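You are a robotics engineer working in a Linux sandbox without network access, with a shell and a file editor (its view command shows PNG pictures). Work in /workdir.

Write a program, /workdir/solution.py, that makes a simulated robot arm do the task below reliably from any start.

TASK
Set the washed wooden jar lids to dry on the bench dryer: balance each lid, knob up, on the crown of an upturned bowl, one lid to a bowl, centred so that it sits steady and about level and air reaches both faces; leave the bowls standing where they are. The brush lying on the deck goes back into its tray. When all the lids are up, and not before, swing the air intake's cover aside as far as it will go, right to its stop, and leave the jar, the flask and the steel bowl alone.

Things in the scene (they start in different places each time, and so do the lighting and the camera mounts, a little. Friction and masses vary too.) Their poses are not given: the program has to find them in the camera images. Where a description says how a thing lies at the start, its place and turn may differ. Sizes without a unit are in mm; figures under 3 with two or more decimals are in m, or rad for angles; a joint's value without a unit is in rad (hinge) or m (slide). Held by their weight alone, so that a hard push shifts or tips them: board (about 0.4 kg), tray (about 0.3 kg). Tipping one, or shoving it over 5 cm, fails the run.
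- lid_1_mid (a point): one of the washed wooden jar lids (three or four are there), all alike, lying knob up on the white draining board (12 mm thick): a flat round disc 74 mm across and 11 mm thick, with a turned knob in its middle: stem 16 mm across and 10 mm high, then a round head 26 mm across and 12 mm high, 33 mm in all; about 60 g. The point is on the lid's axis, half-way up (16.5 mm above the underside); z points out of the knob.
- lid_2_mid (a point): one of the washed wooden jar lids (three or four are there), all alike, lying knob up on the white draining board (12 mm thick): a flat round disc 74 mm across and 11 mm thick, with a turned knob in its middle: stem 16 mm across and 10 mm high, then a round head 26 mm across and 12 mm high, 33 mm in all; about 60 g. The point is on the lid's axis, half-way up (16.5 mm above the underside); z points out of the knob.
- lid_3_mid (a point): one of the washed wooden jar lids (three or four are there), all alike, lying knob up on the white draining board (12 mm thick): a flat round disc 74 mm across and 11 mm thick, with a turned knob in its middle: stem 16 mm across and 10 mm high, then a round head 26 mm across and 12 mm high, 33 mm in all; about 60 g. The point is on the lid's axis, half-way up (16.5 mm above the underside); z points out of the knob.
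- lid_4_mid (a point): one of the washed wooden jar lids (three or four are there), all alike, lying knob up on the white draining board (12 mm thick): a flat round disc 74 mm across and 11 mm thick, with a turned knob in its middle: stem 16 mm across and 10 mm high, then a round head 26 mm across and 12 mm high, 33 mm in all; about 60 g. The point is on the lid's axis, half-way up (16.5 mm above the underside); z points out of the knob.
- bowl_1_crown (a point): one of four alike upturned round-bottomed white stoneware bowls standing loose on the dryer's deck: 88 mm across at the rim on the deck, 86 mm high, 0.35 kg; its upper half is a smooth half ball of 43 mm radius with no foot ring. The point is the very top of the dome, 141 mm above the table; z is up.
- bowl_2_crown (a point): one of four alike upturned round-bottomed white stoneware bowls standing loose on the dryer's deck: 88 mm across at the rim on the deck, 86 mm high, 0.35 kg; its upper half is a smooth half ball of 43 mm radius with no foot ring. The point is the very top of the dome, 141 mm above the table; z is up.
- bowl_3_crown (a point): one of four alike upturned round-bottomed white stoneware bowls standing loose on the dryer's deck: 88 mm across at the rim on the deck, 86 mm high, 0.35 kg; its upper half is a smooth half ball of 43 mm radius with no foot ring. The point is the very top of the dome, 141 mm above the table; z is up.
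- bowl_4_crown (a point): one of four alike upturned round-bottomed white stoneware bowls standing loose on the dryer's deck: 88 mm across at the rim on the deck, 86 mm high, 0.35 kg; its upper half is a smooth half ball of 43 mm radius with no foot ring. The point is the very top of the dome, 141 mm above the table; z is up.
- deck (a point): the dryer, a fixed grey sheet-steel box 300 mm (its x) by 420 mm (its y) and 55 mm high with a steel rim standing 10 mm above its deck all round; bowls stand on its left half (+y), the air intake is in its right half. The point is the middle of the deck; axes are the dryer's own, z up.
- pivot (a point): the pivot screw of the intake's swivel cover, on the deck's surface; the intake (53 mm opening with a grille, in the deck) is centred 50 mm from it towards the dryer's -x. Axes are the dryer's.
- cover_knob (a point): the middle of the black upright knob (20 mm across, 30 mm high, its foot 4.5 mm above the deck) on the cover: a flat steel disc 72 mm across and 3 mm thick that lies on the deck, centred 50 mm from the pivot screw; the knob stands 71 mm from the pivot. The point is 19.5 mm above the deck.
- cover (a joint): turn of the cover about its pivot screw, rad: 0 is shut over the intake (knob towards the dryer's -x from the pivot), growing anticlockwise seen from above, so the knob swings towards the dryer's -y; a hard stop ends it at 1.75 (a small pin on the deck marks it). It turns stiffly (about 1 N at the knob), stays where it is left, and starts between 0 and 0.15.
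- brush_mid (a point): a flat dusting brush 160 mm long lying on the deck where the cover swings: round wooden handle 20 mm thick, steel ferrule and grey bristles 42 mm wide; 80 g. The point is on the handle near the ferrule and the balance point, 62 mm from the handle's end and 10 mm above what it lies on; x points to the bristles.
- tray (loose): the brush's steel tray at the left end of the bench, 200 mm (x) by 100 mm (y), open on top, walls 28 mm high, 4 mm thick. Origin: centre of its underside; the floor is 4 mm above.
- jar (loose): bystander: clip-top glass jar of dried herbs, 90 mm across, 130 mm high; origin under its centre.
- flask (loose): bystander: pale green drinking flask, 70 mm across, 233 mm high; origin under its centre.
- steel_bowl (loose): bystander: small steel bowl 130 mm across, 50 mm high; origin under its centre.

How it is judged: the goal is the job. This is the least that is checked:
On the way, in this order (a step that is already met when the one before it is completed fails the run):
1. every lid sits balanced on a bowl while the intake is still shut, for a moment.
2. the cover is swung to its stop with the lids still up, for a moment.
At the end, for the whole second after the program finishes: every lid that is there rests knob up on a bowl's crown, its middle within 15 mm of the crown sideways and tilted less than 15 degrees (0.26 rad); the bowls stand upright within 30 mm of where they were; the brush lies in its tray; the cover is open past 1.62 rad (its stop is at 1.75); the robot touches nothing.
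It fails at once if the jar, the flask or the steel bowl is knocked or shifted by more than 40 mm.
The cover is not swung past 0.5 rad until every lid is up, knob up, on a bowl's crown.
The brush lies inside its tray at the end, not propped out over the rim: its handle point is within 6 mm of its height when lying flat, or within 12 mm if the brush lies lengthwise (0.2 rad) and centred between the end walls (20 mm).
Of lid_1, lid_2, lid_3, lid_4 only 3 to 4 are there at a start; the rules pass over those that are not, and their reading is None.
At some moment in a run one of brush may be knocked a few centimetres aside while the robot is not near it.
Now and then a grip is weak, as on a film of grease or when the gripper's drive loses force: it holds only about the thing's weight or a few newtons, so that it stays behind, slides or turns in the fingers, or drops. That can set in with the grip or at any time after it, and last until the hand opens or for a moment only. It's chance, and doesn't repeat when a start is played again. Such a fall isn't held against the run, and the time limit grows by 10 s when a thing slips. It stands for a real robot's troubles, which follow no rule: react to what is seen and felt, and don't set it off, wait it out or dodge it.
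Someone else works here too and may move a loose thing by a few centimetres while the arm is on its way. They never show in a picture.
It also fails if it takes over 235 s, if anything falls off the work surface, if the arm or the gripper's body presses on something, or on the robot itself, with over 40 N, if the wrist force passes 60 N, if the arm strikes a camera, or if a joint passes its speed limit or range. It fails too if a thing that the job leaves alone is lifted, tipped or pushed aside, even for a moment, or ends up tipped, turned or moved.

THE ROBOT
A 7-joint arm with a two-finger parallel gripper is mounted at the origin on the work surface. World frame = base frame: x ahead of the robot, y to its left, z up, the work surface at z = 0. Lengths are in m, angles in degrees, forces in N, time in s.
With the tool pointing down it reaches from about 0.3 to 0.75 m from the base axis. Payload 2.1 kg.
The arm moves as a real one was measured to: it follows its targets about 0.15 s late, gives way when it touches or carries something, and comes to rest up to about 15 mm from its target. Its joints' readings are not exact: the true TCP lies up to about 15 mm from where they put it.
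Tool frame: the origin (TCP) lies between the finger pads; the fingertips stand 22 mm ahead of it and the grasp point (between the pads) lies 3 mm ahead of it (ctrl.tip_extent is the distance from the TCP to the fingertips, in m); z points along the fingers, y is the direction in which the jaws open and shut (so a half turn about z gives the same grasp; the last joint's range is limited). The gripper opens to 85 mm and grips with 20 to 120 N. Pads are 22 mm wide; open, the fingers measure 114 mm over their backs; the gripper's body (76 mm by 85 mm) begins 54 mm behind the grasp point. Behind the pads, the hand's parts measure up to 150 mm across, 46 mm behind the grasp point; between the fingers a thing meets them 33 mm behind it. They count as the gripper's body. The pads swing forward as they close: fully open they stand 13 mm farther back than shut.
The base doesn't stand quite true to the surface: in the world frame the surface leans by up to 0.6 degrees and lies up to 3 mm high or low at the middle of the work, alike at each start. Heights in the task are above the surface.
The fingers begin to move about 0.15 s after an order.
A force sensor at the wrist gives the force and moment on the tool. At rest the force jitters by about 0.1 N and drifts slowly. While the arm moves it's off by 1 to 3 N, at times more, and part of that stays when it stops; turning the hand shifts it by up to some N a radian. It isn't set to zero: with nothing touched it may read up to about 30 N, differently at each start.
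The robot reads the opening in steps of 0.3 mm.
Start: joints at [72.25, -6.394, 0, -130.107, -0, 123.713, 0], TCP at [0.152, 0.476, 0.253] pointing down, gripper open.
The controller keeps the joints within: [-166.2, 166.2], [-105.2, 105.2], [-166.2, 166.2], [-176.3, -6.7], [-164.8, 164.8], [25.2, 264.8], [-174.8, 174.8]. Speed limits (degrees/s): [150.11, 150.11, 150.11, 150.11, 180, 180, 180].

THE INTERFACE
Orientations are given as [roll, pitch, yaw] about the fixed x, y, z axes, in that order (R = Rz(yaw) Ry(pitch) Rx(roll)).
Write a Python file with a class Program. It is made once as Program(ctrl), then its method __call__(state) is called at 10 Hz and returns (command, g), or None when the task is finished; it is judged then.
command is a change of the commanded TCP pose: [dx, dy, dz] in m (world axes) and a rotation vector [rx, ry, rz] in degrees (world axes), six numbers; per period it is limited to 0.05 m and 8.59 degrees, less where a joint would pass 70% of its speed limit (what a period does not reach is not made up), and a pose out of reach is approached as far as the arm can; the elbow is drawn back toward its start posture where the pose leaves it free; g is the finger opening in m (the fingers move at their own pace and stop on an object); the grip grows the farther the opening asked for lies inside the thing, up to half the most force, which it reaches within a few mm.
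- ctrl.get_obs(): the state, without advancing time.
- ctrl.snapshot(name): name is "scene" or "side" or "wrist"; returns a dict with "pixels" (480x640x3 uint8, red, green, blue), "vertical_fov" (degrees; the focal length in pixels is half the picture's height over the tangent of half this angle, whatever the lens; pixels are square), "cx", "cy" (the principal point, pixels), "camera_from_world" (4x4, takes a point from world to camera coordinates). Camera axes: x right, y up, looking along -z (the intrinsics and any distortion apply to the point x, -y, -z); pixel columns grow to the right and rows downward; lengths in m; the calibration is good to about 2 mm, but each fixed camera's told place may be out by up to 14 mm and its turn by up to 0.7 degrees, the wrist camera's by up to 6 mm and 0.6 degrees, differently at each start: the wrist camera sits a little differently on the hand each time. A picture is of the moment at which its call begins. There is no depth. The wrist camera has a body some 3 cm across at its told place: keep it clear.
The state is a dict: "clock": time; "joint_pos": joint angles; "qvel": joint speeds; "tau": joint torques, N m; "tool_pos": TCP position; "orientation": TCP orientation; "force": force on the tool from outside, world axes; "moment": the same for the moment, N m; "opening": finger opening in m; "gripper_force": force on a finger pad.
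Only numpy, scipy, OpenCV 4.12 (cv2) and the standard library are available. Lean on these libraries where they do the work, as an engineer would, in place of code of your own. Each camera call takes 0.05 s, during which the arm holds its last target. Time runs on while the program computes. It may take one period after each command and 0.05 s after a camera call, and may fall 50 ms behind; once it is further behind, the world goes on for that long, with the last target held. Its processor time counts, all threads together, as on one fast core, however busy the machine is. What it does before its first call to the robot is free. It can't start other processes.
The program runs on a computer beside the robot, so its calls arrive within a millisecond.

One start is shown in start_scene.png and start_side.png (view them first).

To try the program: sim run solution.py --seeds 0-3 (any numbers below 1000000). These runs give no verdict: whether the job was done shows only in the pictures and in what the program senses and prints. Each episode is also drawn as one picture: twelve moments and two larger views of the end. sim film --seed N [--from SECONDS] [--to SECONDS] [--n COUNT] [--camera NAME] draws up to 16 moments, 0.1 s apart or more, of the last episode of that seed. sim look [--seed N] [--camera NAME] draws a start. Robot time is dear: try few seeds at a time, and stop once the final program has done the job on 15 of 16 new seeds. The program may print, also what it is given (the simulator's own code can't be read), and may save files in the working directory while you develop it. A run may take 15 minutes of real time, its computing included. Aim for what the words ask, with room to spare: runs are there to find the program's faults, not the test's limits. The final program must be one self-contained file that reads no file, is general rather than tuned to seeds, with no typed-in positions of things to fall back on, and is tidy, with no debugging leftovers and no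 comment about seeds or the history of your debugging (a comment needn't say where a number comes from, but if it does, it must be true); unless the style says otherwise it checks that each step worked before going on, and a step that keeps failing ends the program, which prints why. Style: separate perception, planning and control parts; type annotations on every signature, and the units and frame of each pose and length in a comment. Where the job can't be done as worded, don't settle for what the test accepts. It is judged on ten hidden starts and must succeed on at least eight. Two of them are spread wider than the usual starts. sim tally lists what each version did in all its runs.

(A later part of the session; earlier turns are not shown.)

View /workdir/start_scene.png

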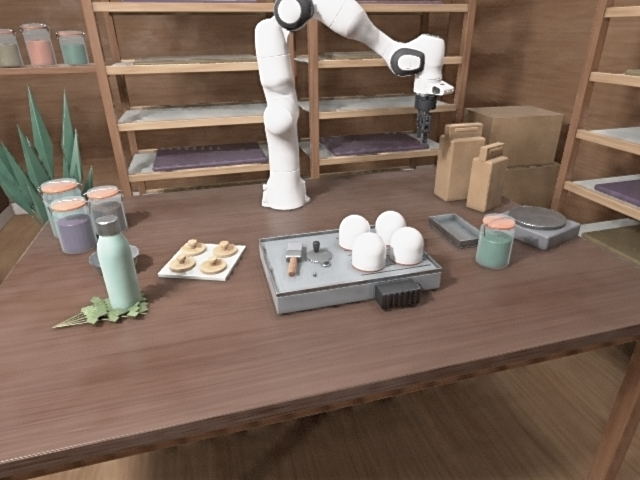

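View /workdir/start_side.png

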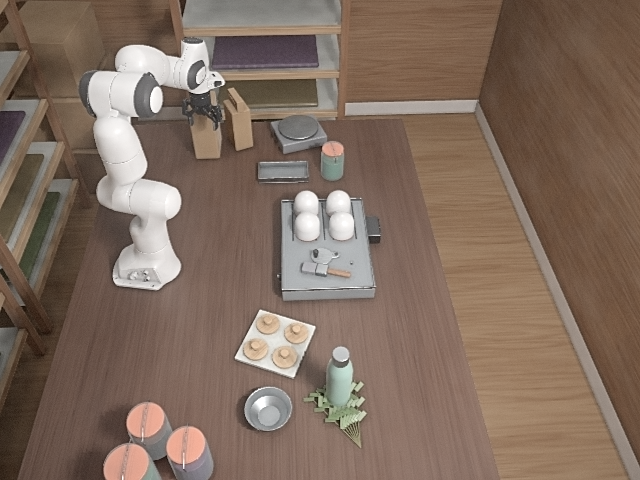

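```bash
cd /workdir; cat > solution.py <<'E'
"""Put the brush in its tray, balance the lids on the bowls, then open the dryer's intake.

Units: m, rad, N, s and pixels, unless a comment says otherwise.
Frames:
  base    the robot's own frame, in which it reports its state;
  bench   the base frame after self-calibration, with the work surface at z = 0;
  tool    origin at the TCP, z along the fingers, y along the jaws;
  camera  x right, y down, z ahead.
A pose is a 4x4 matrix; a placement is (x, y, heading) in the bench frame.
"""
from collections import deque
from dataclasses import dataclass, field
from functools import cached_property
from typing import Any, Callable, Generator, NamedTuple, Optional, Sequence

import cv2
import numpy as np
from numpy.typing import ArrayLike
from scipy.optimize import least_squares
from scipy.spatial.transform import Rotation

Array = np.ndarray
Command = tuple[Array, float]  # TCP step (m and degrees, base axes), finger opening (m)
Steps = Generator[Command, None, Any]  # a behaviour: yields one command a period
Outline = tuple[Array, Array]  # contour points (m) and their outward unit normals

# Sizes of things (m); a name ending in _Z is a height in the bench frame.
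BOARD_Z = 0.012
LID_RADIUS, LID_THICKNESS, LID_HEIGHT, LID_HEAD_RADIUS = 0.037, 0.011, 0.033, 0.013
DECK_SIZE, DECK_Z, DECK_RIM_Z = (0.300, 0.420), 0.055, 0.065
DOME_RADIUS, BOWL_RADIUS, CROWN_Z = 0.043, 0.044, 0.141
DOME_Z = CROWN_Z - DOME_RADIUS
COVER_RADIUS, COVER_ARM, COVER_LUG_RADIUS, SCREW_RADIUS = 0.036, 0.050, 0.013, 0.007
COVER_Z, KNOB_TOP_Z, KNOB_RADIUS, KNOB_ARM = 0.0595, 0.0895, 0.010, 0.071
COVER_STOP = 1.75  # rad from shut
BRUSH_LENGTH, BRUSH_WIDTH, HANDLE_LENGTH, HANDLE_RADIUS = 0.160, 0.042, 0.078, 0.010
BRUSH_GRIP = -0.016  # where the handle is gripped, along the brush from its middle
TRAY_SIZE, TRAY_WALL, TRAY_FLOOR_Z, TRAY_RIM_Z = (0.200, 0.100), 0.004, 0.004, 0.028
FLASK_RADIUS, FLASK_TOP_Z = 0.035, 0.233

# The robot.
PERIOD = 0.1
LINKS = ((0, 0.333, 0), (0, 0, -90), (0, 0.316, 90), (0.0825, 0, 90), (-0.0825, 0.384, -90),
         (0, 0, 90), (0.088, 0.2584, 90))  # modified DH to the TCP: a (m), d (m), alpha (degrees)
TIP = 0.022  # shut fingertips along tool z (m)
CAMERA_MOUNT = np.array([-0.069, 0.022, -0.120])  # nominal wrist camera place (m, tool frame)
UP = np.array([0.0, 0.0, 1.0])


class StepFailed(Exception):
    """A step of the job cannot be completed; the message says why."""


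# ======================================================================================
# Geometry
# ======================================================================================

def make_pose(position: ArrayLike, rotvec: ArrayLike = (0, 0, 0)) -> Array:
    """Pose from a position (m) and a rotation vector (rad), both in the parent frame."""
    pose = np.eye(4)
    pose[:3, :3] = Rotation.from_rotvec(rotvec).as_matrix()
    pose[:3, 3] = position
    return pose


def displaced(pose: Array, shift: ArrayLike, rotvec: ArrayLike = (0, 0, 0)) -> Array:
    """The pose shifted (m) and turned (rad) about its own origin, along its parent's axes."""
    result = make_pose(pose[:3, 3] + shift, rotvec)
    result[:3, :3] = result[:3, :3] @ pose[:3, :3]
    return result


def pose_change(start: Array, end: Array) -> Array:
    """Shift (m) and rotation vector (rad), in parent axes, that displace start to end."""
    turn = Rotation.from_matrix(end[:3, :3] @ start[:3, :3].T)
    return np.r_[end[:3, 3] - start[:3, 3], turn.as_rotvec()]


def transform(pose: Array, points: ArrayLike) -> Array:
    """Points (m) of the pose's own frame, expressed in its parent frame."""
    return np.asarray(points) @ pose[:3, :3].T + pose[:3, 3]


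def placed(placement: Array, z: float = 0.0) -> Array:
    """Bench pose of a level thing with the given placement, at height z (m)."""
    return make_pose([placement[0], placement[1], z], UP * placement[2])


def local_xy(placement: Array, point: Array) -> Array:
    """A bench point (m) in the plane frame of a placement."""
    return transform(np.linalg.inv(placed(placement)), at_height(point, 0.0))[:2]


def at_height(point: ArrayLike, z: float) -> Array:
    """The bench point (m) straight above or below the given one, at height z."""
    return np.array([point[0], point[1], z])


def flat_distance(first: Array, second: Array) -> float:
    """Horizontal distance (m) between two bench points."""
    return float(np.linalg.norm(first[:2] - second[:2]))


def unit(vectors: Array) -> Array:
    return vectors / np.maximum(np.linalg.norm(vectors, axis=-1, keepdims=True), 1e-12)


def wrap(angle: float, period: float = 2 * np.pi) -> float:
    return (angle + period / 2) % period - period / 2


def spokes(count: int, start: float = 0.0, end: float = 2 * np.pi) -> Array:
    """Unit vectors in the xy plane, spread evenly between two angles (rad)."""
    angles = start + (np.arange(count) + 0.5) * (end - start) / count
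    return np.c_[np.cos(angles), np.sin(angles), np.zeros(count)]


def forward_kinematics(joints: Array) -> Array:
    """TCP pose (m, base frame) for joint angles (rad)."""
    pose = np.eye(4)
    for (a, d, alpha), angle in zip(LINKS, joints):
        ca, sa = np.cos(np.radians(alpha)), np.sin(np.radians(alpha))
        c, s = np.cos(angle), np.sin(angle)
        pose = pose @ np.array([[c, -s, 0, a], [s * ca, c * ca, -sa, -sa * d],
                                [s * sa, c * sa, ca, ca * d], [0, 0, 0, 1]])
    return pose


# ======================================================================================
# Perception: pictures and self-calibration
# ======================================================================================

@dataclass
class Picture:
    """A wrist camera picture with the robot's readings of the same moment."""
    pixels: Array  # RGB
    focal: float  # pixels
    centre: Array  # principal point (pixels)
    joints: Array  # as read (rad)
    mount: Array  # told camera pose (m, tool frame)
    opening: float  # m


def take_picture(ctrl: Any) -> Picture:
    state, shot = ctrl.get_obs(), ctrl.snapshot("wrist")
    joints = np.radians(state["joint_pos"])
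    camera = np.linalg.inv(shot["camera_from_world"]) @ np.diag([1.0, -1, -1, 1])  # base frame
    focal = shot["pixels"].shape[0] / 2 / np.tan(np.radians(shot["vertical_fov"]) / 2)
    return Picture(shot["pixels"], focal, np.array([shot["cx"], shot["cy"]]), joints,
                   np.linalg.inv(forward_kinematics(joints)) @ camera, state["opening"])


@dataclass
class Calibration:
    """Corrections that take the robot's readings into the bench frame."""
    joint_offsets: Array = field(default_factory=lambda: np.zeros(7))  # rad
    base: Array = field(default_factory=lambda: np.eye(4))  # base pose (m, bench frame)
    camera: Array = field(default_factory=lambda: np.eye(4))  # true pose (m, told camera frame)

    def tool_pose(self, joints: Array) -> Array:
        """TCP pose (m, bench frame) for joint readings (rad)."""
        return self.base @ forward_kinematics(joints + self.joint_offsets)


class View:
    """A picture posed in the bench frame, and the colour channels that things are found in."""

    def __init__(self, picture: Picture, calibration: Calibration) -> None:
        self.picture = picture
        self.tool = calibration.tool_pose(picture.joints)  # pose (m, bench frame)
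        self.camera = self.tool @ picture.mount @ calibration.camera  # pose (m, bench frame)
        self.eye = self.camera[:3, 3]

    def project(self, points: Array) -> Array:
        """Pixels of bench points (m)."""
        local = (points - self.eye) @ self.camera[:3, :3]
        depth = np.maximum(local[..., 2:], 1e-3)
        return local[..., :2] / depth * self.picture.focal + self.picture.centre

    def _contrast(self, first: int, second: int) -> Array:
        rgb = self.picture.pixels.astype(np.float32)
        return (rgb[..., first] - rgb[..., second]) / (rgb[..., first] + rgb[..., second] + 10)

    @cached_property
    def warmth(self) -> Array:
        """Red against blue: high on any wood, about zero on steel."""
        return self._contrast(0, 2)

    @cached_property
    def yellowness(self) -> Array:
        """Green against blue: high on the lids, low on whatever they lie on."""
        return self._contrast(1, 2)

    @cached_property
    def greenness(self) -> Array:
        return self._contrast(1, 0)

    @cached_property
    def creaminess(self) -> Array:
        """Brightness that favours warm white stoneware over blue-grey steel."""
        return self.picture.pixels.astype(np.float32) @ np.float32([2, 0, -1]) / 255

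    @cached_property
    def steeliness(self) -> Array:
        """Brightness that favours steel over wood."""
        return self.picture.pixels.astype(np.float32) @ np.float32([-1, 0, 2]) / 255

    @cached_property
    def brightness(self) -> Array:
        return cv2.cvtColor(self.picture.pixels, cv2.COLOR_RGB2GRAY).astype(np.float32) / 255

    @cached_property
    def lid_wood(self) -> Array:
        """1 where the colour is that of the lids' wood, else 0."""
        hsv = cv2.cvtColor(cv2.blur(self.picture.pixels, (3, 3)), cv2.COLOR_RGB2HSV)
        return cv2.inRange(hsv, (13, 52, 70), (27, 170, 255)).astype(np.float32) / 255

    @cached_property
    def clear(self) -> Array:
        """1 where the gripper does not block the view, else 0."""
        blocked = np.zeros(self.picture.pixels.shape[:2], np.uint8)
        pad, tip = self.picture.opening / 2, fingertip_reach(self.picture.opening)
        profile = ((pad, tip), (pad + 0.013, tip), (pad, tip - 0.05), (pad + 0.024, tip - 0.05))
        for side in (-1, 1):
            finger = [(x, side * y, z) for x in (-0.012, 0.012) for y, z in profile]  # tool frame
            corners = self.project(transform(self.tool, finger)).astype(np.int32)
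            cv2.fillConvexPoly(blocked, cv2.convexHull(corners), 1)
        knuckles = self.project(transform(self.tool, [-0.012, 0, tip - 0.047]))
        blocked[int(knuckles[1]):] = 1
        return 1 - cv2.dilate(blocked, np.ones((5, 5))).astype(np.float32)


def fingertip_reach(opening: float) -> float:
    """How far (m) the fingertips stand along tool z at an opening (m)."""
    return TIP - 0.013 * (opening / 0.085) ** 2.5


def sample(channel: Array, pixels: Array) -> Array:
    """Values of an image channel at a 2-D array of pixel positions; 0 outside the image."""
    return cv2.remap(channel, pixels.astype(np.float32), None, cv2.INTER_LINEAR)


def calibrate(sightings: Sequence[tuple[View, list[Array]]]) -> tuple[Calibration, float]:
    """Bundle-adjust joint offsets, camera mount and base lean on things seen from several poses.

    Each view comes with the centres it shows (m, bench frame, at their known heights).
    Returns the calibration and the median error that it leaves (pixels).
    """
    landmarks: list[Array] = []
    tracks = []
    for view, points in sightings:
        indices = []
        for point in points:
            gaps = [np.linalg.norm(point - landmark) for landmark in landmarks]
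            if min(gaps, default=np.inf) > 0.042:
                landmarks.append(point)
                gaps.append(0.0)
            indices.append(int(np.argmin(gaps)))
        if points:
            tracks.append((view.picture, indices, view.project(np.array(points))))
    # Expected spread of: joint offsets, camera shift and turn, base height and lean, landmarks.
    spread = np.r_[[0.012] * 7, [0.003] * 3, [0.006] * 3, 0.004, [0.006] * 2,
                   [0.05] * (2 * len(landmarks))]
    pixel_noise = 0.25

    def unpack(scaled: Array) -> tuple[Calibration, Array]:
        x = scaled * spread
        points = np.array(landmarks) + np.pad(x[16:].reshape(-1, 2), ((0, 0), (0, 1)))
        return Calibration(x[:7], make_pose(UP * x[13], [x[14], x[15], 0]),
                           make_pose(x[7:10], x[10:13])), points

    def residuals(scaled: Array) -> Array:
        calibration, points = unpack(scaled)
        errors = [View(picture, calibration).project(points[indices]) - pixels
                  for picture, indices, pixels in tracks]
        return np.r_[np.concatenate(errors).ravel() / pixel_noise, scaled]

    rough = least_squares(residuals, np.zeros(len(spread)), loss="soft_l1", f_scale=8, max_nfev=15)
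    fine = least_squares(residuals, rough.x, loss="cauchy", f_scale=2.5, max_nfev=15)
    return unpack(fine.x)[0], float(np.median(np.abs(fine.fun[:-len(spread)]))) * pixel_noise


# ======================================================================================
# Perception: searching for shapes and fitting outlines
# ======================================================================================

class TopView:
    """A square of a level bench plane, resampled from a view: columns along x, rows along y."""

    def __init__(self, view: View, centre: Array, half_width: float, cell: float) -> None:
        """centre is a bench point (m) on the plane; half_width and cell are in m."""
        steps = np.arange(-half_width, half_width, cell)
        x, y = np.meshgrid(centre[0] + steps, centre[1] + steps)
        self.cell = cell
        self.points = np.dstack([x, y, np.full_like(x, centre[2])])  # m, bench frame
        self.pixels = view.project(self.points)
        self.clear = sample(view.clear, self.pixels) > 0.99

    def image(self, channel: Array, unseen: float = 0.0) -> Array:
        return np.where(self.clear, sample(channel, self.pixels), np.float32(unseen))

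    def peaks(self, score: Array, floor: float, spacing: float) -> list[Array]:
        """Bench points (m) of the score's maxima above a floor, best first, spacing (m) apart."""
        score, found = score.copy(), []
        while len(found) < 10:
            _, best, _, (column, row) = cv2.minMaxLoc(score)
            if best <= floor:
                break
            found.append(self.points[row, column])
            cv2.circle(score, (column, row), int(spacing / self.cell), floor, -1)
        return found

    def match(self, image: Array, depth: Callable[[Array], Array], extent: float) -> Array:
        """How much the image drops across a shape's border, wherever the shape is centred.

        depth gives how far (m) xy offsets lie inside the shape, which reaches to extent (m).
        """
        band = 0.012
        count = int((extent + band) / self.cell) + 1
        steps = np.arange(-count, count + 1) * self.cell
        inside = depth(np.dstack(np.meshgrid(steps, steps)))
        inner, outer = (inside >= 0) & (inside < band), (inside < 0) & (inside > -band)
        return cv2.filter2D(image, -1, inner / inner.sum() - outer / outer.sum())


class Fit(NamedTuple):
    params: Array
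    seen: float  # share of the outline that is in view
    support: float  # share of the part in view that lies on an edge

    def good(self, seen: float, support: float) -> bool:
        return self.seen >= seen and self.support >= support


def fit_outline(view: View, channel: Array, model: Callable[[Array], Outline], start: ArrayLike,
                spread: ArrayLike, reaches: Sequence[float] = (9, 4, 3), min_step: float = 0.02,
                signed: bool = True, clear: Optional[Array] = None) -> Fit:
    """Adjust a model's parameters until its outline (m, bench frame) lies on the image's edges.

    Edges are drops of the channel going outward (any step if not signed), sought within each
    reach (pixels) in turn. spread is how far each parameter may plausibly lie from its start.
    """
    start, spread = np.asarray(start, float), np.asarray(spread, float)
    clear = view.clear if clear is None else clear
    fit = Fit(start, 0.0, 0.0)
    for reach in reaches:
        points, outward = model(fit.params)
        pixels = view.project(points)
        normals = unit(view.project(points + 1e-3 * outward) - pixels)
        offsets = np.arange(-reach - 1, reach + 1.01, 0.25)
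        rays = pixels[:, None] + offsets[:, None] * normals[:, None]
        seen = sample(clear, rays).min(axis=1) > 0.99
        profiles = cv2.GaussianBlur(sample(channel, rays), (9, 1), 2)
        drops = profiles[:, :-8] - profiles[:, 8:]
        drops = drops if signed else np.abs(drops)
        usable = seen & (drops.max(axis=1) > min_step)
        if usable.sum() < 8:
            return Fit(fit.params, float(seen.mean()), 0.0)
        edges = offsets[4:-4][drops.argmax(axis=1)][usable]
        slopes = np.array([((view.project(model(fit.params + nudge)[0]) - pixels) * normals).sum(1)
                           for nudge in np.diag(spread * 1e-6)]).T[usable] / 1e-6
        so_far = (fit.params - start) / spread
        system = np.vstack([slopes, np.eye(len(start))])
        solved = least_squares(lambda x: system @ x - np.r_[edges, -so_far], np.zeros(len(start)),
                               lambda x: system.copy(), loss="cauchy", f_scale=reach / 5)
        on_edge = np.abs(solved.fun[:len(edges)]) < 1.2
        fit = Fit(fit.params + solved.x * spread, float(seen.mean()), on_edge.sum() / seen.sum())
    return fit


def moved_outline(pose: Array, outline: Outline) -> Outline:
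    """An outline (m) of the pose's own frame, expressed in its parent frame."""
    return transform(pose, outline[0]), outline[1] @ pose[:3, :3].T


def joined(*outlines: Outline) -> Outline:
    return np.vstack([o[0] for o in outlines]), np.vstack([o[1] for o in outlines])


def polygon_outline(corners: ArrayLike, spacing: float) -> Outline:
    """Outline of an anticlockwise polygon (m) in its own xy plane, a point every spacing (m)."""
    corners = np.pad(np.asarray(corners), ((0, 0), (0, 1)))
    sides = []
    for first, second in zip(corners, np.roll(corners, -1, axis=0)):
        count = max(1, int(np.linalg.norm(second - first) / spacing))
        sides.append((np.linspace(first, second, count + 2)[1:-1],
                      np.tile(np.cross(unit(second - first), UP), (count, 1))))
    return joined(*sides)


# ======================================================================================
# Perception: the things of the task
# ======================================================================================

def find_steel_box(view: View, size: tuple[float, float], rim_z: float,
                   allowed: Callable[[Array], Array]) -> Optional[Array]:
    """Placement of a steel rectangle (size in m) whose rim is at height rim_z (m).

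    allowed tells which bench points (m) may be its centre.
    """
    half = np.array(size) / 2
    top = TopView(view, at_height(view.tool[:3, 3], rim_z), 0.2 + half.max(), 0.004)
    wood = max(float(np.percentile(view.warmth[view.clear > 0], 65)), 0.05)
    steel = top.image(np.clip(1.3 - 1.6 * view.warmth / wood, 0, 1), unseen=0.4)
    permitted = allowed(top.points)
    guesses = []
    for heading in np.radians(np.arange(-90, 90, 3)):
        axes = placed(np.array([0, 0, heading]))[:2, :2]
        score = top.match(steel, lambda xy: (half - np.abs(xy @ axes)).min(axis=2), np.hypot(*half))
        _, best, _, (column, row) = cv2.minMaxLoc(score * permitted)
        guesses.append((best, *top.points[row, column, :2], heading))
    rim = polygon_outline(half * [[1, -1], [1, 1], [-1, 1], [-1, -1]], half.sum() / 25)
    fit = fit_outline(view, view.steeliness, lambda p: moved_outline(placed(p, p[3]), rim),
                      [*max(guesses)[1:], rim_z], [0.02, 0.02, 0.1, 0.004], (12, 6, 3))
    return fit.params[:3] if fit.good(0.5, 0.5) else None


def bowl_outline(centre: Array, eye: Array) -> Outline:
    """Silhouette of a bowl with its dome centred at a bench point (m), seen from eye."""
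    sight = unit(centre - eye)
    across = unit(np.cross(sight, [1.0, 0, 0]))
    sine = DOME_RADIUS / np.linalg.norm(centre - eye)
    ring = spokes(90)[:, :2] @ np.array([across, np.cross(sight, across)])
    normals = ring * np.sqrt(1 - sine ** 2) - sight * sine
    on_dome, level = normals[:, 2:] > 0, unit(normals * [1, 1, 0])
    foot = BOWL_RADIUS * level - UP * (DOME_Z - DECK_Z)
    return centre + np.where(on_dome, DOME_RADIUS * normals, foot), np.where(on_dome, normals, level)


def fit_bowl(view: View, guess: Array, height_spread: float = 0.0002) -> Fit:
    """Fit a dome's centre (m, bench frame), ignoring what lids hide."""
    clear = view.clear * (1 - cv2.dilate(cv2.erode(view.lid_wood, np.ones((5, 5))), np.ones((9, 9))))
    return fit_outline(view, view.creaminess, lambda p: bowl_outline(p, view.eye),
                       at_height(guess, DOME_Z), [0.02, 0.02, height_spread], clear=clear)


def along_sight(view: View, point: Array, z: float) -> Array:
    """Where the line of sight through a bench point (m) reaches height z (m)."""
    return view.eye + (point - view.eye) * (z - view.eye[2]) / (point[2] - view.eye[2])


def find_bowls(view: View, deck: Array) -> list[Array]:
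    """Dome centres (m, bench frame) of the bowls in plain view on the deck (a placement)."""
    top = TopView(view, at_height(deck, DOME_Z), 0.3, 0.003)
    score = top.match(top.image(view.creaminess, unseen=0.5),
                      lambda xy: DOME_RADIUS - np.linalg.norm(xy, axis=2), DOME_RADIUS)
    bowls: list[Array] = []
    for guess in top.peaks(score, 0.04, 0.06):
        if np.all(np.abs(local_xy(deck, guess)) < np.array(DECK_SIZE) / 2):
            fit = fit_bowl(view, guess, height_spread=0.02)
            centre = along_sight(view, fit.params, DOME_Z)
            if (fit.good(0.7, 0.55) and abs(fit.params[2] - DOME_Z) < 0.03
                    and all(flat_distance(centre, other) > 0.07 for other in bowls)):
                bowls.append(centre)
    return bowls


class Lid(NamedTuple):
    centre: Array  # middle of the underside (m, bench frame)
    axis: Array  # unit vector out of the knob (bench frame)


def disc_outline(lid: Lid, eye: Array) -> Outline:
    """Silhouette (m, bench frame) of a lid's disc seen from eye."""
    across = unit(np.cross(lid.axis, [1.0, 0.1, 0]))
    normals = spokes(72)[:, :2] @ np.array([across, np.cross(lid.axis, across)])
    points = lid.centre + LID_RADIUS * normals
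    wall_hidden = ((eye - points) * normals).sum(axis=1) < 0
    knob_side = wall_hidden == ((eye - lid.centre) @ lid.axis > 0)
    return points + np.outer(knob_side, LID_THICKNESS * lid.axis), normals


def fit_level_lid(view: View, guess: Array, height_spread: float = 0.0002) -> Fit:
    """Fit the middle of a level lid's underside (m, bench frame)."""
    return fit_outline(view, view.yellowness, lambda p: disc_outline(Lid(p, UP), view.eye), guess,
                       [0.02, 0.02, height_spread], (14, 6, 3), min_step=0.012)


def lid_spots(view: View, z: float) -> list[Array]:
    """Bench points (m) at height z where there is a patch of lid wood of about a lid's size."""
    top = TopView(view, at_height(view.eye, z + LID_THICKNESS), 0.45, 0.003)
    wood = cv2.morphologyEx(np.uint8(top.image(view.lid_wood) > 0.5), cv2.MORPH_CLOSE, np.ones((3, 3)))
    depth = cv2.distanceTransform(wood, cv2.DIST_L2, 5) * top.cell
    return [at_height(spot, z) for spot in top.peaks(depth, 0.016, 0.05)]


def find_level_lids(view: View, z: float) -> list[Array]:
    """Underside centres (m, bench frame) of the lids that lie about level at height z (m)."""
    fits = [fit_level_lid(view, spot, height_spread=0.02) for spot in lid_spots(view, z)]
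    return [along_sight(view, fit.params, z) for fit in fits
            if fit.good(0.7, 0.7) and abs(fit.params[2] - z) < 0.035]


class Brush(NamedTuple):
    placement: Array  # of its middle, heading to the bristles
    z: float  # height of the handle's axis (m, bench frame)


def find_brush(view: View, near: Array, floor_z: Callable[[Array], float]) -> Optional[Brush]:
    """The brush around a bench point (m); floor_z gives the height (m) of what lies below a point."""
    top = TopView(view, at_height(near, floor_z(near) + HANDLE_RADIUS), 0.3, 0.002)
    ridge = cv2.morphologyEx(cv2.blur(top.image(view.warmth), (2, 2)), cv2.MORPH_TOPHAT,
                             cv2.getStructuringElement(cv2.MORPH_ELLIPSE, (17, 17)))
    end, neck = BRUSH_LENGTH / 2, HANDLE_LENGTH - BRUSH_LENGTH / 2
    half = np.array([(end, BRUSH_WIDTH / 2), (neck, BRUSH_WIDTH / 2 - 0.001),
                     (neck, HANDLE_RADIUS), (-end, HANDLE_RADIUS)])
    shape = polygon_outline(np.vstack([half, half[::-1] * [1, -1]]), 0.004)
    fits = []
    for level in (0.06, 0.11, 0.18):
        contours, _ = cv2.findContours(np.uint8(ridge > level), cv2.RETR_LIST, cv2.CHAIN_APPROX_SIMPLE)
        for (column, row), sides, degrees in map(cv2.minAreaRect, contours):
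            if not (0.055 < max(sides) * top.cell < 0.1 and 0.012 < min(sides) * top.cell < 0.032):
                continue
            handle = top.points[round(row), round(column)]
            handle = along_sight(view, handle, floor_z(handle) + HANDLE_RADIUS)
            for heading in np.radians(degrees + 90 * (sides[1] > sides[0]) + np.array([0, 180])):
                middle = transform(placed(np.r_[handle[:2], heading]), [end - HANDLE_LENGTH / 2, 0, 0])
                fits.append(fit_outline(
                    view, view.steeliness, lambda p: moved_outline(placed(p, p[3]), shape),
                    [*middle[:2], heading, handle[2]], [0.01, 0.01, 0.1, 0.002], (6, 3, 3), signed=False))
    best = max((fit for fit in fits if fit.good(0.6, 0.55)), key=lambda f: f.support * f.seen, default=None)
    return None if best is None else Brush(best.params[:3], best.params[3])


def cover_outline() -> Outline:
    """Edges of the cover (m): x from the pivot to the knob, z as in the bench frame."""
    disc, lug, ring = spokes(32, -2.6, 2.6), spokes(8, np.pi / 2, 3 * np.pi / 2), spokes(14)
    return joined((COVER_RADIUS * disc + [COVER_ARM, 0, COVER_Z], disc),
                  (COVER_LUG_RADIUS * lug + UP * COVER_Z, lug),
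                  (SCREW_RADIUS * ring + UP * (COVER_Z + 0.003), ring),
                  (KNOB_RADIUS * ring + [KNOB_ARM, 0, KNOB_TOP_Z], ring))


def find_cover(view: View, near: Array, reach: float, headings: Array) -> Optional[Array]:
    """Placement of the cover (its pivot, heading to the knob), within reach (m) of a bench point."""
    shape = cover_outline()
    pivots = TopView(view, at_height(near, 0.0), reach, 0.0025).points.reshape(-1, 1, 3)
    smooth = cv2.GaussianBlur(view.brightness, (0, 0), 1.0)
    guesses = []
    for heading in headings:
        points, normals = moved_outline(placed(np.array([0, 0, heading])), shape)
        inner, outer = (sample(smooth, view.project(pivots + (points + step * normals)))
                        for step in (-0.002, 0.002))
        score = np.minimum(np.abs(inner - outer), 0.1).mean(axis=1)
        guesses.append((score.max(), *pivots[score.argmax(), 0, :2], heading))
    fit = fit_outline(view, view.brightness, lambda p: moved_outline(placed(p), shape),
                      max(guesses)[1:], [0.01, 0.01, 0.1], (5, 3, 3), signed=False)
    return fit.params if fit.good(0.7, 0.55) else None


def find_flask(views: Sequence[View], near: Array) -> Optional[Array]:
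    """The flask's foot (m, bench frame), if it stands around the given bench point."""
    votes = []
    for view in views:
        green = np.float32((view.greenness > 0.03) & (view.yellowness < 0.09) & (view.yellowness > 0.01))
        for z in np.linspace(0.02, 0.16, 6):
            top = TopView(view, at_height(near, z), 0.35, 0.005)
            votes.append(top.image(green, unseen=0.3))
    score = cv2.GaussianBlur(np.mean(votes, axis=0), (0, 0), FLASK_RADIUS / 2 / top.cell)
    return next((at_height(peak, 0.0) for peak in top.peaks(score, 0.45, 0.1)), None)


# ======================================================================================
# Planning
# ======================================================================================

TRAVEL_Z = 0.235  # TCP height (m, bench frame) at which a carried lid clears the lids already up
LID_GRIP = 0.037  # TCP above the underside of a gripped lid (m)
JAW_MARGIN = 0.022  # how much wider than a thing the jaws open for it (m)
WRIST_RANGE = np.radians(160)  # of the hand's yaw, either side of the direction the arm reaches in
CENTRED = 0.005  # a lid this near (m) to its crown leans by less than about 7 degrees
# TCP positions (m, bench frame) from which the left, middle and right of the reach are searched.
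SEARCH_LEFT, SEARCH_MIDDLE, SEARCH_RIGHT = (0.47, 0.36, 0.38), (0.55, 0.02, 0.45), (0.48, -0.33, 0.38)


class Post(NamedTuple):
    """An obstacle, as an upright cylinder."""
    centre: Array  # m, bench frame
    radius: float  # m
    top_z: float  # m, bench frame


def hand_down(position: ArrayLike, yaw: float = 0.0) -> Array:
    """TCP pose (m, bench frame) with the fingers pointing down and tool x at a yaw (rad)."""
    return displaced(make_pose(position, [np.pi, 0, 0]), np.zeros(3), UP * yaw)


def yaw_of(pose: Array) -> float:
    """Heading (rad, bench frame) of a pose's x axis."""
    return float(np.arctan2(pose[1, 0], pose[0, 0]))


def overhead(pose: Array) -> Array:
    """The downward TCP pose (m, bench frame) at travel height above a pose."""
    return hand_down(at_height(pose[:3, 3], TRAVEL_Z), yaw_of(pose))


def viewpoint(target: Array, distance: float, yaw: float = 0.0, lean: ArrayLike = (0, 0, 0)) -> Array:
    """TCP pose that shows a bench point from a distance (m); lean is a rotation vector (rad)."""
    pose = displaced(hand_down(target, yaw), np.zeros(3), lean)
    return displaced(pose, -pose[:3, :3] @ (CAMERA_MOUNT + distance * np.array([0.07, 0, 1])))


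def calibration_viewpoints(target: Array) -> list[Array]:
    """TCP poses around a bench point (m), varied enough to tell the robot's errors apart."""
    return [viewpoint(target, 0.37, 1.2, (0, -0.35, 0)), viewpoint(target, 0.37, 0.3, (-0.3, 0, 0)),
            viewpoint(target, 0.33), viewpoint(target, 0.38, -1.2, (0.3, 0, 0))]


def clearance(pose: Array, opening: float, posts: Sequence[Post]) -> float:
    """Least gap (m) between the posts and the hand, pointing down at a TCP pose (bench frame)."""
    jaw = opening / 2 + 0.015
    # Fingers, linkage, body, camera and wrist: lowest point above the TCP, then centre and half
    # size in the tool's xy plane (m).
    parts = ((-TIP, (0, 0), (0.012, jaw)), (0.015, (0, 0), (0.02, 0.072)), (0.05, (0, 0), (0.04, 0.045)),
             (0.1, (-0.05, 0.022), (0.04, 0.025)), (0.16, (0.02, 0), (0.075, 0.07)))
    gaps = [np.inf]
    for post in posts:
        centre = transform(np.linalg.inv(pose), at_height(post.centre, pose[2, 3]))[:2]
        for bottom, middle, half in parts:
            beside = np.linalg.norm(np.maximum(np.abs(centre - middle) - half, 0)) - post.radius
            gaps.append(max(beside, pose[2, 3] + bottom - post.top_z))
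    return min(gaps)


def clearest_grasp(position: Array, yaws: ArrayLike, preferred: float, opening: float,
                   posts: Sequence[Post]) -> Array:
    """Downward TCP pose at a bench position (m), with the yaw (rad) that best avoids the posts."""
    bearing = np.arctan2(position[1], position[0])

    def merit(yaw: float) -> float:
        room = min(clearance(hand_down(position, yaw), opening, posts), 0.035)
        return room - 0.003 * abs(yaw - preferred)

    return hand_down(position, max((y for y in yaws if abs(y - bearing) < WRIST_RANGE), key=merit))


def lid_grasp(lid: Lid, posts: Sequence[Post]) -> Array:
    """TCP pose (m, bench frame) with the pads on the head of a lid's knob."""
    position = lid.centre + LID_GRIP * lid.axis
    level = clearest_grasp(position, np.radians(np.arange(-105, 106, 15)), 0.0,
                           2 * LID_HEAD_RADIUS + JAW_MARGIN, posts)
    return displaced(level, np.zeros(3), unit(np.cross(UP, lid.axis)) * np.arccos(lid.axis[2]))


def brush_grasp(brush: Brush, posts: Sequence[Post]) -> Array:
    """TCP pose (m, bench frame) with the pads on the handle, the fingertips just off the floor."""
    position = transform(placed(brush.placement, brush.z), [BRUSH_GRIP, 0, TIP - HANDLE_RADIUS + 0.003])
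    yaw = wrap(brush.placement[2], np.pi)
    return clearest_grasp(position, [yaw - np.pi, yaw, yaw + np.pi], 0.0,
                          2 * HANDLE_RADIUS + JAW_MARGIN, posts)


def brush_release(brush: Brush, grasp: Array, tray: Array) -> Array:
    """TCP pose (m, bench frame) that lays a brush, gripped at a TCP pose, along the tray's middle."""
    in_brush = np.linalg.inv(placed(brush.placement, brush.z)) @ grasp
    options = [placed(tray + UP * turn, TRAY_FLOOR_Z + HANDLE_RADIUS) @ in_brush for turn in (0, np.pi)]
    return min(options, key=lambda pose: abs(yaw_of(pose)))


def brush_is_stowed(brush: Brush, tray: Array) -> bool:
    """Whether the brush lies low and with both ends inside the tray (a placement)."""
    ends = transform(placed(brush.placement), [[-BRUSH_LENGTH / 2, 0, 0], [BRUSH_LENGTH / 2, 0, 0]])
    inside = all(np.all(np.abs(local_xy(tray, end)) < np.array(TRAY_SIZE) / 2 - TRAY_WALL / 2) for end in ends)
    return inside and brush.z < TRAY_FLOOR_Z + HANDLE_RADIUS + 0.008


def cover_angle(cover: Array, deck: Array) -> float:
    """How far (rad) the cover stands open, from its placement and the deck's."""
    return wrap(cover[2] - deck[2] - np.pi)


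def knob_grasp(cover: Array, posts: Sequence[Post]) -> Array:
    """TCP pose (m, bench frame) with the pads on the upper half of the cover's knob."""
    position = transform(placed(cover), [KNOB_ARM, 0, KNOB_TOP_Z - 0.017 + TIP])
    return clearest_grasp(position, np.radians(np.arange(0, 111, 5)), 0.5,
                          2 * KNOB_RADIUS + JAW_MARGIN, posts)


def swung(pose: Array, cover: Array, angle: float) -> Array:
    """A TCP pose (m, bench frame) carried round the cover's pivot by an angle (rad)."""
    pivot = at_height(cover, 0.0)
    return make_pose(pivot, UP * angle) @ make_pose(-pivot) @ pose


def swing_room(grasp: Array, cover: Array) -> float:
    """How far (rad) the wrist can follow the cover from a grasp (TCP pose, bench frame)."""
    bearing = np.arctan2(cover[1] - KNOB_ARM, cover[0])
    return bearing + WRIST_RANGE - yaw_of(grasp)


# ======================================================================================
# Control
# ======================================================================================

class Arm:
    """Moves the calibrated TCP along paths in the bench frame, trimming out sag and friction."""

    def __init__(self, state: dict[str, Any]) -> None:
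        self.state = state
        self.calibration = Calibration()
        self.jaws = float(state["opening"])  # opening asked for (m)
        self.goal = self.pose  # TCP pose wanted now (m, bench frame)
        self._commanded = self.pose  # TCP pose that the robot has been sent to (m, base frame)
        self._goals = deque([self.goal] * 3, maxlen=3)  # the arm lags these by 1.5 periods
        self._trim = np.zeros(6)  # integral action (m and rad, bench axes)

    @property
    def pose(self) -> Array:
        """Measured TCP pose (m, bench frame)."""
        return self.calibration.tool_pose(np.radians(self.state["joint_pos"]))

    @property
    def force(self) -> Array:
        """Wrist force (N, base axes), with an unknown bias."""
        return np.asarray(self.state["force"])

    def recalibrate(self, calibration: Calibration) -> None:
        """Adopt a calibration without moving."""
        before = self.pose
        self.calibration = calibration
        self.goal = self.pose @ np.linalg.inv(before) @ self.goal
        self._goals.extend([self.goal] * 3)

    def holds(self, width: float) -> bool:
        """Whether the jaws have stopped on a thing of the given width (m)."""
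        return abs(self.state["opening"] - width) < 0.005

    def step(self, goal: Array, trim: bool = True) -> Command:
        """The command that heads for a TCP pose (m, bench frame); trim only out of contact."""
        pose = self.pose
        if trim:
            lag = (pose_change(pose, self._goals[0]) + pose_change(pose, self._goals[1])) / 2
            pace = pose_change(self._goals[0], goal)
            if np.linalg.norm(pace[:3]) < 0.02 and np.linalg.norm(pace[3:]) < 0.06:
                self._trim += np.r_[0.3 * np.clip(lag[:3], -0.005, 0.005),
                                    0.15 * np.clip(lag[3:], -0.03, 0.03)]
                limit = np.repeat([0.025, 0.06], 3)
                self._trim = np.clip(self._trim, -limit, limit)
        offset = self._trim + pose_change(pose, forward_kinematics(np.radians(self.state["joint_pos"])))
        target = displaced(goal, offset[:3], offset[3:])
        change = pose_change(self._commanded, target)
        self.goal, self._commanded = goal, target
        self._goals.append(goal)
        return np.r_[change[:3], np.degrees(change[3:])], self.jaws

    def wait(self, seconds: float, trim: bool = True) -> Steps:
        for _ in range(round(seconds / PERIOD)):
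            yield self.step(self.goal, trim)

    def move(self, goal: Array, speed: float = 0.25, abort: Callable[[], bool] = lambda: False) -> Steps:
        """Go straight to a TCP pose (m, bench frame) at a mean speed (m/s); False if aborted."""
        start, change = self.goal, pose_change(self.goal, goal)
        length, turn = np.linalg.norm(change[:3]), np.linalg.norm(change[3:])
        count = int(max(length / speed, turn / 0.8, 2.6 * np.sqrt(length)) / PERIOD) + 1
        for phase in np.arange(1, count + 1) / count:
            if abort():
                return False
            part = change * phase ** 2 * (3 - 2 * phase)
            yield self.step(displaced(start, part[:3], part[3:]))
        return True

    def travel(self, goal: Array, abort: Callable[[], bool] = lambda: False) -> Steps:
        """Rise to travel height, then cross to a TCP pose (m, bench frame); False if aborted."""
        if self.goal[2, 3] < TRAVEL_Z - 0.01 and not (yield from self.move(overhead(self.goal), abort=abort)):
            return False
        return (yield from self.move(goal, abort=abort))

    def settle(self, tolerance: float = 0.0007) -> Steps:
        """Wait for the TCP to stay within a tolerance (m) of its goal, for two seconds at most."""
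        calm = 0
        for _ in range(20):
            yield self.step(self.goal)
            error = pose_change(self.pose, self.goal)
            calm = calm + 1 if np.linalg.norm(error[:3]) < tolerance and np.linalg.norm(error[3:]) < 0.015 else 0
            if calm == 2:
                return

    def probe(self, goal: Array, speed: float, threshold: float,
              abort: Callable[[], bool] = lambda: False) -> Steps:
        """Creep (m/s) to a TCP pose (m, bench frame); True if a force (N) stops the hand first."""
        start, change = self.goal, pose_change(self.goal, goal)
        count = int(np.linalg.norm(change[:3]) / speed / PERIOD) + 1
        recent = deque([self.force], maxlen=8)
        for phase in np.minimum(np.arange(1, count + 3) / count, 1):
            if abort():
                break
            yield self.step(displaced(start, change[:3] * phase, change[3:] * phase))
            if (np.median(recent, axis=0) - self.force) @ unit(change[:3]) > threshold:
                ahead = pose_change(self.pose, self.goal)[:3] @ unit(change[:3])
                yield self.step(displaced(self.goal, -ahead * unit(change[:3])), trim=False)
                return True
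            recent.append(self.force)
        return False

    def set_jaws(self, opening: float) -> Steps:
        """Ask for a finger opening (m) and wait until the fingers stand still."""
        self.jaws = opening
        yield from self.wait(0.3, trim=False)
        for _ in range(15):
            before = self.state["opening"]
            yield self.step(self.goal, trim=False)
            if abs(self.state["opening"] - before) < 0.0004:
                return

    def grip(self, width: float) -> Steps:
        """Close on a thing of the given width (m); True if it is between the pads."""
        yield from self.set_jaws(width - 0.01)
        return self.holds(width)


# ======================================================================================
# The job: each step looks, acts, and checks the result
# ======================================================================================

class Job:
    """What is known of the scene, and the steps that change it."""

    def __init__(self, ctrl: Any, arm: Arm) -> None:
        self.ctrl, self.arm = ctrl, arm
        self.deck = self.tray = self.cover = np.full(3, np.nan)  # placements, set by the survey
        self.board = np.full(3, np.nan)  # middle of the lids at the start (m, bench frame)
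        self.bowls: list[Array] = []  # dome centres (m, bench frame), in the order they are filled
        self.capped: set[int] = set()  # indices of the bowls that carry a lid
        self.lid_count = 0
        self.bystanders: list[Post] = []

    def run(self) -> Steps:
        yield from self.survey()
        yield from self.stow_brush(at_height(self.cover, DECK_Z))
        yield from self.set_lids()
        yield from self.open_cover()
        yield from self.stow_brush(at_height(self.tray, TRAY_FLOOR_Z))
        print(f"Done: {self.lid_count} lids are up, the brush is in its tray, the cover is open.")

    def snap(self) -> View:
        return View(take_picture(self.ctrl), self.arm.calibration)

    def look_from(self, pose: Array) -> Steps:
        """Go to a TCP pose (m, bench frame) and return the view from it."""
        yield from self.arm.travel(pose)
        yield from self.arm.wait(0.4)
        return self.snap()

    def look_at(self, target: Array, yaw: float = 0.0) -> Steps:
        """Return a view of a bench point (m) from travel height."""
        return (yield from self.look_from(overhead(viewpoint(target, 0.3, yaw))))

    def floor_z(self, point: Array) -> float:
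        """Height (m, bench frame) of the deck, tray or table under a bench point."""
        for placement, size, z in ((self.deck, DECK_SIZE, DECK_Z), (self.tray, TRAY_SIZE, TRAY_FLOOR_Z)):
            if np.all(np.abs(local_xy(placement, point)) < np.array(size) / 2):
                return z
        return 0.0

    def posts(self, with_knob: bool = True) -> list[Post]:
        """What the hand has to keep clear of."""
        bowls = [Post(bowl, BOWL_RADIUS, CROWN_Z + LID_HEIGHT * (index in self.capped))
                 for index, bowl in enumerate(self.bowls)]
        knob = Post(transform(placed(self.cover), [KNOB_ARM, 0, 0]), KNOB_RADIUS, KNOB_TOP_Z)
        return self.bystanders + bowls + [knob] * with_knob

    # ---- Survey ----

    def locate_deck(self, view: View) -> None:
        deck = find_steel_box(view, DECK_SIZE, DECK_RIM_Z, lambda points: points[..., 0] > 0)
        if deck is None:
            raise StepFailed("the dryer is not to be seen")
        self.deck = deck

    def locate_tray(self, view: View) -> bool:
        """Update the tray's placement if the view shows it to the left of the dryer."""
        to_deck = np.linalg.inv(placed(self.deck))
        tray = find_steel_box(view, TRAY_SIZE, TRAY_RIM_Z,
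                              lambda points: transform(to_deck, points)[..., 1] > DECK_SIZE[1] / 2)
        if tray is not None:
            self.tray = tray
        return tray is not None

    def survey(self) -> Steps:
        """Look over the bench, calibrate on the bowls and lids, and locate everything."""
        left = yield from self.look_from(hand_down(SEARCH_LEFT))
        middle = yield from self.look_from(hand_down(SEARCH_MIDDLE))
        self.locate_deck(middle)
        bowls = find_bowls(middle, self.deck)
        if not bowls:
            raise StepFailed("no bowl is to be seen on the dryer")
        bowl_views = [middle]
        for pose in calibration_viewpoints(np.mean(bowls, axis=0)):
            bowl_views.append((yield from self.look_from(pose)))
        right = yield from self.look_from(hand_down(SEARCH_RIGHT, -0.8))
        lids = find_level_lids(right, BOARD_Z)
        if not lids:
            raise StepFailed("no lid is to be seen on the board")
        close = yield from self.look_from(viewpoint(np.mean(lids, axis=0), 0.39))
        calibration, error = calibrate(
            [(view, find_bowls(view, self.deck)) for view in (*bowl_views, left)]
            + [(view, find_level_lids(view, BOARD_Z)) for view in (close, right, middle)])
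        if error > 0.6:
            raise StepFailed(f"the calibration leaves an error of {error:.1f} pixels")
        self.arm.recalibrate(calibration)
        left, right, close, *bowl_views = (View(view.picture, calibration)
                                           for view in (left, right, close, *bowl_views))
        self.locate_deck(bowl_views[0])
        if not (self.locate_tray(left) or self.locate_tray(bowl_views[2])):
            raise StepFailed("the tray is not to be seen")
        lids = max((find_level_lids(view, BOARD_Z) for view in (close, right)), key=len)
        self.lid_count, self.board = len(lids), np.mean(lids, axis=0)
        for view in sorted(bowl_views, key=lambda view: view.eye[2]):
            self.bowls += [bowl for bowl in find_bowls(view, self.deck)
                           if all(flat_distance(bowl, known) > 0.07 for known in self.bowls)]
        self.bowls.sort(key=lambda bowl: -flat_distance(bowl, self.board))
        if not 3 <= self.lid_count <= len(self.bowls):
            raise StepFailed(f"{self.lid_count} lids and {len(self.bowls)} bowls were found")
        flask = find_flask((right, close), self.board)
        if flask is not None:
            self.bystanders.append(Post(flask, FLASK_RADIUS + 0.005, FLASK_TOP_Z))
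        intake_half = transform(placed(self.deck, DECK_Z), [0, -DECK_SIZE[1] / 4, 0])
        view = yield from self.look_from(viewpoint(intake_half, 0.33))
        cover = find_cover(view, intake_half, 0.11, self.deck[2] + np.pi + np.array([0.0, 0.07, 0.14]))
        if cover is None:
            raise StepFailed("the intake's cover is not to be seen")
        self.cover = cover

    # ---- Picking up ----

    def pick(self, grasp: Array, width: float, still_there: Callable[[View], bool]) -> Steps:
        """Grip a thing of a width (m) at a TCP pose (m, bench frame); True if it is held."""
        arm = self.arm
        arm.jaws = width + JAW_MARGIN
        standoff = grasp @ make_pose([0, 0, -0.032])
        yield from arm.travel(overhead(standoff))
        yield from arm.move(standoff)
        yield from arm.settle(0.0015)
        if not still_there(self.snap()):
            return False
        if (yield from arm.probe(grasp, 0.035, 5.0)):
            if np.linalg.norm(pose_change(arm.pose, grasp)[:3]) > 0.008:
                return False
            yield from arm.move(arm.goal @ make_pose([0, 0, -0.003]))
        else:
            yield from arm.settle(0.001)
        if (yield from arm.grip(width)):
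            return True
        yield from arm.set_jaws(width + JAW_MARGIN)
        return False

    # ---- Brush ----

    def locate_brush(self, expected: Array) -> Steps:
        """Return the brush, looking first around a bench point (m) and then farther afield."""
        for place in (expected, self.cover, self.tray, self.deck, (self.deck + self.tray) / 2):
            target = at_height(place, self.floor_z(place))
            view = yield from self.look_at(target)
            if flat_distance(target, self.tray) < 0.12:
                self.locate_tray(view)
            brush = find_brush(view, target, self.floor_z)
            if brush is not None:
                return brush
        raise StepFailed("the brush is not to be seen")

    def stow_brush(self, expected: Array) -> Steps:
        """See to it that the brush, expected near a bench point (m), lies in its tray."""
        for _ in range(7):
            brush = yield from self.locate_brush(expected)
            if brush_is_stowed(brush, self.tray):
                return
            yield from self.carry_brush(brush)
            expected = self.arm.pose[:3, 3]
        raise StepFailed("the brush could not be laid in its tray")

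    def carry_brush(self, brush: Brush) -> Steps:
        """One try at taking the brush to the tray; it ends wherever the brush is lost."""
        arm, width = self.arm, 2 * HANDLE_RADIUS
        grasp = brush_grasp(brush, self.posts())

        def still_there(view: View) -> bool:
            again = find_brush(view, brush.placement, self.floor_z)
            return again is None or flat_distance(again.placement, brush.placement) < 0.005

        def lost() -> bool:
            return not arm.holds(width)

        if not (yield from self.pick(grasp, width, still_there)):
            return
        if (yield from arm.travel(overhead(brush_release(brush, grasp, self.tray)), lost)):
            yield from arm.wait(0.3)
            self.locate_tray(self.snap())
            release = brush_release(brush, grasp, self.tray)
            if (yield from arm.move(displaced(release, UP * 0.04), abort=lost)):
                yield from arm.settle(0.002)
                yield from arm.probe(displaced(release, -UP * 0.001), 0.03, 3.0)
        yield from arm.set_jaws(width + JAW_MARGIN)

    # ---- Lids ----

    def set_lids(self) -> Steps:
        """Balance every lid on a bowl of its own."""
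        for _ in range(self.lid_count + 8):
            if len(self.capped) < self.lid_count:
                lid = yield from self.locate_loose_lid()
                index = min(set(range(len(self.bowls))) - self.capped)
                if not (yield from self.carry_lid(lid, index)):
                    continue
            for index, lid in (yield from self.inspect_bowls()):
                yield from self.carry_lid(lid, index)
                break
            else:
                if len(self.capped) >= self.lid_count:
                    return
        raise StepFailed(f"only {len(self.capped)} of {self.lid_count} lids could be balanced")

    def locate_loose_lid(self) -> Steps:
        view = yield from self.look_from(viewpoint(self.board, 0.39))
        lids = find_level_lids(view, BOARD_Z)
        if not lids:
            raise StepFailed("a lid is missing")
        return Lid(max(lids, key=lambda lid: lid[1]), UP)

    def inspect_bowls(self) -> Steps:
        """Note which bowls carry a lid; return (bowl index, lid) for the lids that sit off centre."""
        view = yield from self.look_from(viewpoint(np.mean(self.bowls, axis=0), 0.36))
        lids = find_level_lids(view, CROWN_Z)
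        self.capped, askew = set(), []
        for index, bowl in enumerate(self.bowls):
            fit = fit_bowl(view, bowl)
            if fit.good(0.7, 0.55):
                self.bowls[index] = bowl = at_height(fit.params, DOME_Z)
            for lid in lids:
                if flat_distance(lid, bowl) < 0.025:
                    self.capped.add(index)
                    if flat_distance(lid, bowl) > CENTRED:
                        askew.append((index, Lid(lid, unit(lid - bowl))))
        return askew

    def carry_lid(self, lid: Lid, index: int) -> Steps:
        """One try at balancing a lid on a bowl; True if it was let go on the crown."""
        arm, width = self.arm, 2 * LID_HEAD_RADIUS

        def still_there(view: View) -> bool:
            fit = fit_level_lid(view, lid.centre)
            return fit.good(0.2, 0.5) and flat_distance(fit.params, lid.centre) < 0.004

        def lost() -> bool:
            return not arm.holds(width)

        if not (yield from self.pick(lid_grasp(lid, self.posts()), width, still_there)):
            return False
        if not (yield from arm.travel(hand_down(at_height(self.bowls[index], TRAVEL_Z)), lost)):
            return False
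        yield from arm.wait(0.4)
        view = self.snap()
        bowl = fit_bowl(view, self.bowls[index])
        held = fit_level_lid(view, transform(view.tool, UP * LID_GRIP))
        in_hand = transform(np.linalg.inv(view.tool), held.params)
        release = hand_down(at_height(self.bowls[index], CROWN_Z)) @ make_pose(-in_hand)
        if not (yield from arm.move(displaced(release, UP * 0.007), abort=lost)):
            return False
        yield from arm.settle()
        yield from arm.probe(displaced(release, -UP * 0.004), 0.008, 1.0, lost)
        yield from arm.set_jaws(width + JAW_MARGIN)
        yield from arm.move(displaced(arm.goal, UP * 0.025), 0.05)
        return True

    # ---- Cover ----

    def open_cover(self) -> Steps:
        """Swing the cover to its stop, in as many strokes as the wrist needs."""
        felt_stop = False
        for _ in range(7):
            target = transform(placed(np.r_[self.cover[:2], self.deck[2]], DECK_Z), [-0.03, -0.04, 0])
            view = yield from self.look_at(target, 1.2)
            cover = find_cover(view, self.cover, 0.005, self.deck[2] + np.pi + np.arange(-0.1, 1.9, 0.04))
            if cover is None:
                continue
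            self.cover = cover
            left = COVER_STOP - cover_angle(cover, self.deck)
            if left < (0.05 if felt_stop else 0.015):
                return
            felt_stop = yield from self.swing_cover(left)
        raise StepFailed("the cover could not be swung to its stop")

    def swing_cover(self, left: float) -> Steps:
        """One stroke toward the stop, which is left (rad) away; True if the stop was felt."""
        arm, width = self.arm, 2 * KNOB_RADIUS
        grasp = knob_grasp(self.cover, self.posts(with_knob=False))
        if not (yield from self.pick(grasp, width, lambda view: True)):
            return False
        end = min(left + 0.15, swing_room(grasp, self.cover))
        angle, stopped, recent = 0.0, False, deque([arm.force], maxlen=20)
        while angle < end and not stopped and arm.holds(width):
            near_stop = angle > left - 0.1
            angle += PERIOD * (0.15 if near_stop else min(0.55, 0.2 + 3 * angle))
            yield arm.step(swung(grasp, self.cover, angle), trim=False)
            onward = unit(np.cross(UP, arm.pose[:3, 3] - at_height(self.cover, 0.0)))
            stopped = (np.median(recent, axis=0) - arm.force) @ onward > (7.0 if near_stop else 15.0)
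            recent.append(arm.force)
        yield arm.step(swung(grasp, self.cover, min(angle, left + 0.03) - 0.01 * stopped), trim=False)
        yield from arm.set_jaws(width + JAW_MARGIN)
        yield from arm.move(displaced(arm.goal, UP * 0.025), 0.05)
        return stopped


class Program:
    """Runs the job, one command a period."""

    def __init__(self, ctrl: Any) -> None:
        cv2.setNumThreads(1)
        self.arm = Arm(ctrl.get_obs())
        self.steps = Job(ctrl, self.arm).run()

    def __call__(self, state: dict[str, Any]) -> Optional[Command]:
        self.arm.state = state
        try:
            return next(self.steps, None)
        except StepFailed as reason:
            print(f"Stopped: {reason}.")
            return None
E
cat > tail.py <<'E'

# ---------------- development logging ----------------
import pickle, time, traceback, inspect
np.set_printoptions(precision=4,suppress=True,linewidth=220)
_L=dict(pics=[],log=[],txt=[]); _P=[None]
def _say(*a): _L['txt'].append(f"{_P[0].arm.state['clock']:.1f} #{len(_L['pics'])-1} "+' '.join(map(str,a)).replace('array','').replace('np.float64','').replace('\n',''))
_tp=take_picture
def take_picture(c):
    p=_tp(c); _L['pics'].append(dict(p.__dict__)); return p
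_depth=[0]
def _wrap(f):
    if inspect.isgeneratorfunction(f):
        def g(*a,**k):
            r=yield from f(*a,**k); A=_P[0].arm
            _say(f.__name__,'->',r,'| at',A.pose[:3,3],'err',(pose_change(A.goal,A.pose)*1e3).round(1),'open',round(A.state['opening'],4)); return r
    else:
        def g(*a,**k):
            t=time.process_time();_depth[0]+=1;r=f(*a,**k);_depth[0]-=1
            if not _depth[0]:
                _say(f.__name__,r,f'{time.process_time()-t:.2f}s')
                if f.__name__ in('fit_level_lid','fit_bowl'): _L['txt'][-1]+=f' d={((r.params-a[1])*1e3).round(1)}'
            return r
    return g
for _n in [n for n in list(globals()) if n.startswith('find_') or n in('calibrate','fit_bowl','fit_level_lid','fit_held_lid')]: globals()[_n]=_wrap(globals()[_n])
for _n,_f in list(vars(Job).items()):
    if inspect.isgeneratorfunction(_f) and not _n.startswith('look'): setattr(Job,_n,_wrap(_f))
for _n in('probe','grip'): setattr(Arm,_n,_wrap(getattr(Arm,_n)))
_ji=Job.__init__
def _j(s,*a): _ji(s,*a); _P.append(s)
Job.__init__=_j
_Base=Program
class Program(_Base):
    def __call__(s,st):
        _P[0]=s
        try: r=_Base.__call__(s,st)
        except Exception: print(traceback.format_exc()); r=None
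        _L['log'].append((st,s.arm.goal,s.arm.pose))
        if r is None or st['clock']>232:
            _L['cal']=dict(s.arm.calibration.__dict__); J=_P[-1]
            _L['job']={k:getattr(J,k) for k in('deck','tray','cover','board','bowls')}
            n=f'd/r{time.time_ns()//1000%10**10}'; pickle.dump(_L,open(n+'.pkl','wb')); open(n+'.txt','w').write('\n'.join(_L['txt'])+'\n'); print('LOG',n,'cover',round(cover_angle(J.cover,J.deck),3)); return None
        return r
E
cat > go.sh <<'E'
#!/bin/bash
cd /workdir; cat solution.py tail.py $2 > dev.py; sim run dev.py --seeds $1 | tee out.txt
awk '/^seed [0-9]+:/{s=$2+0} /LOG/{system("mv "$2".pkl d/s"s".pkl; mv "$2".txt d/s"s".txt")}' out.txt
E
chmod +x go.sh; time ./go.sh 1; cat d/s1.txt
```

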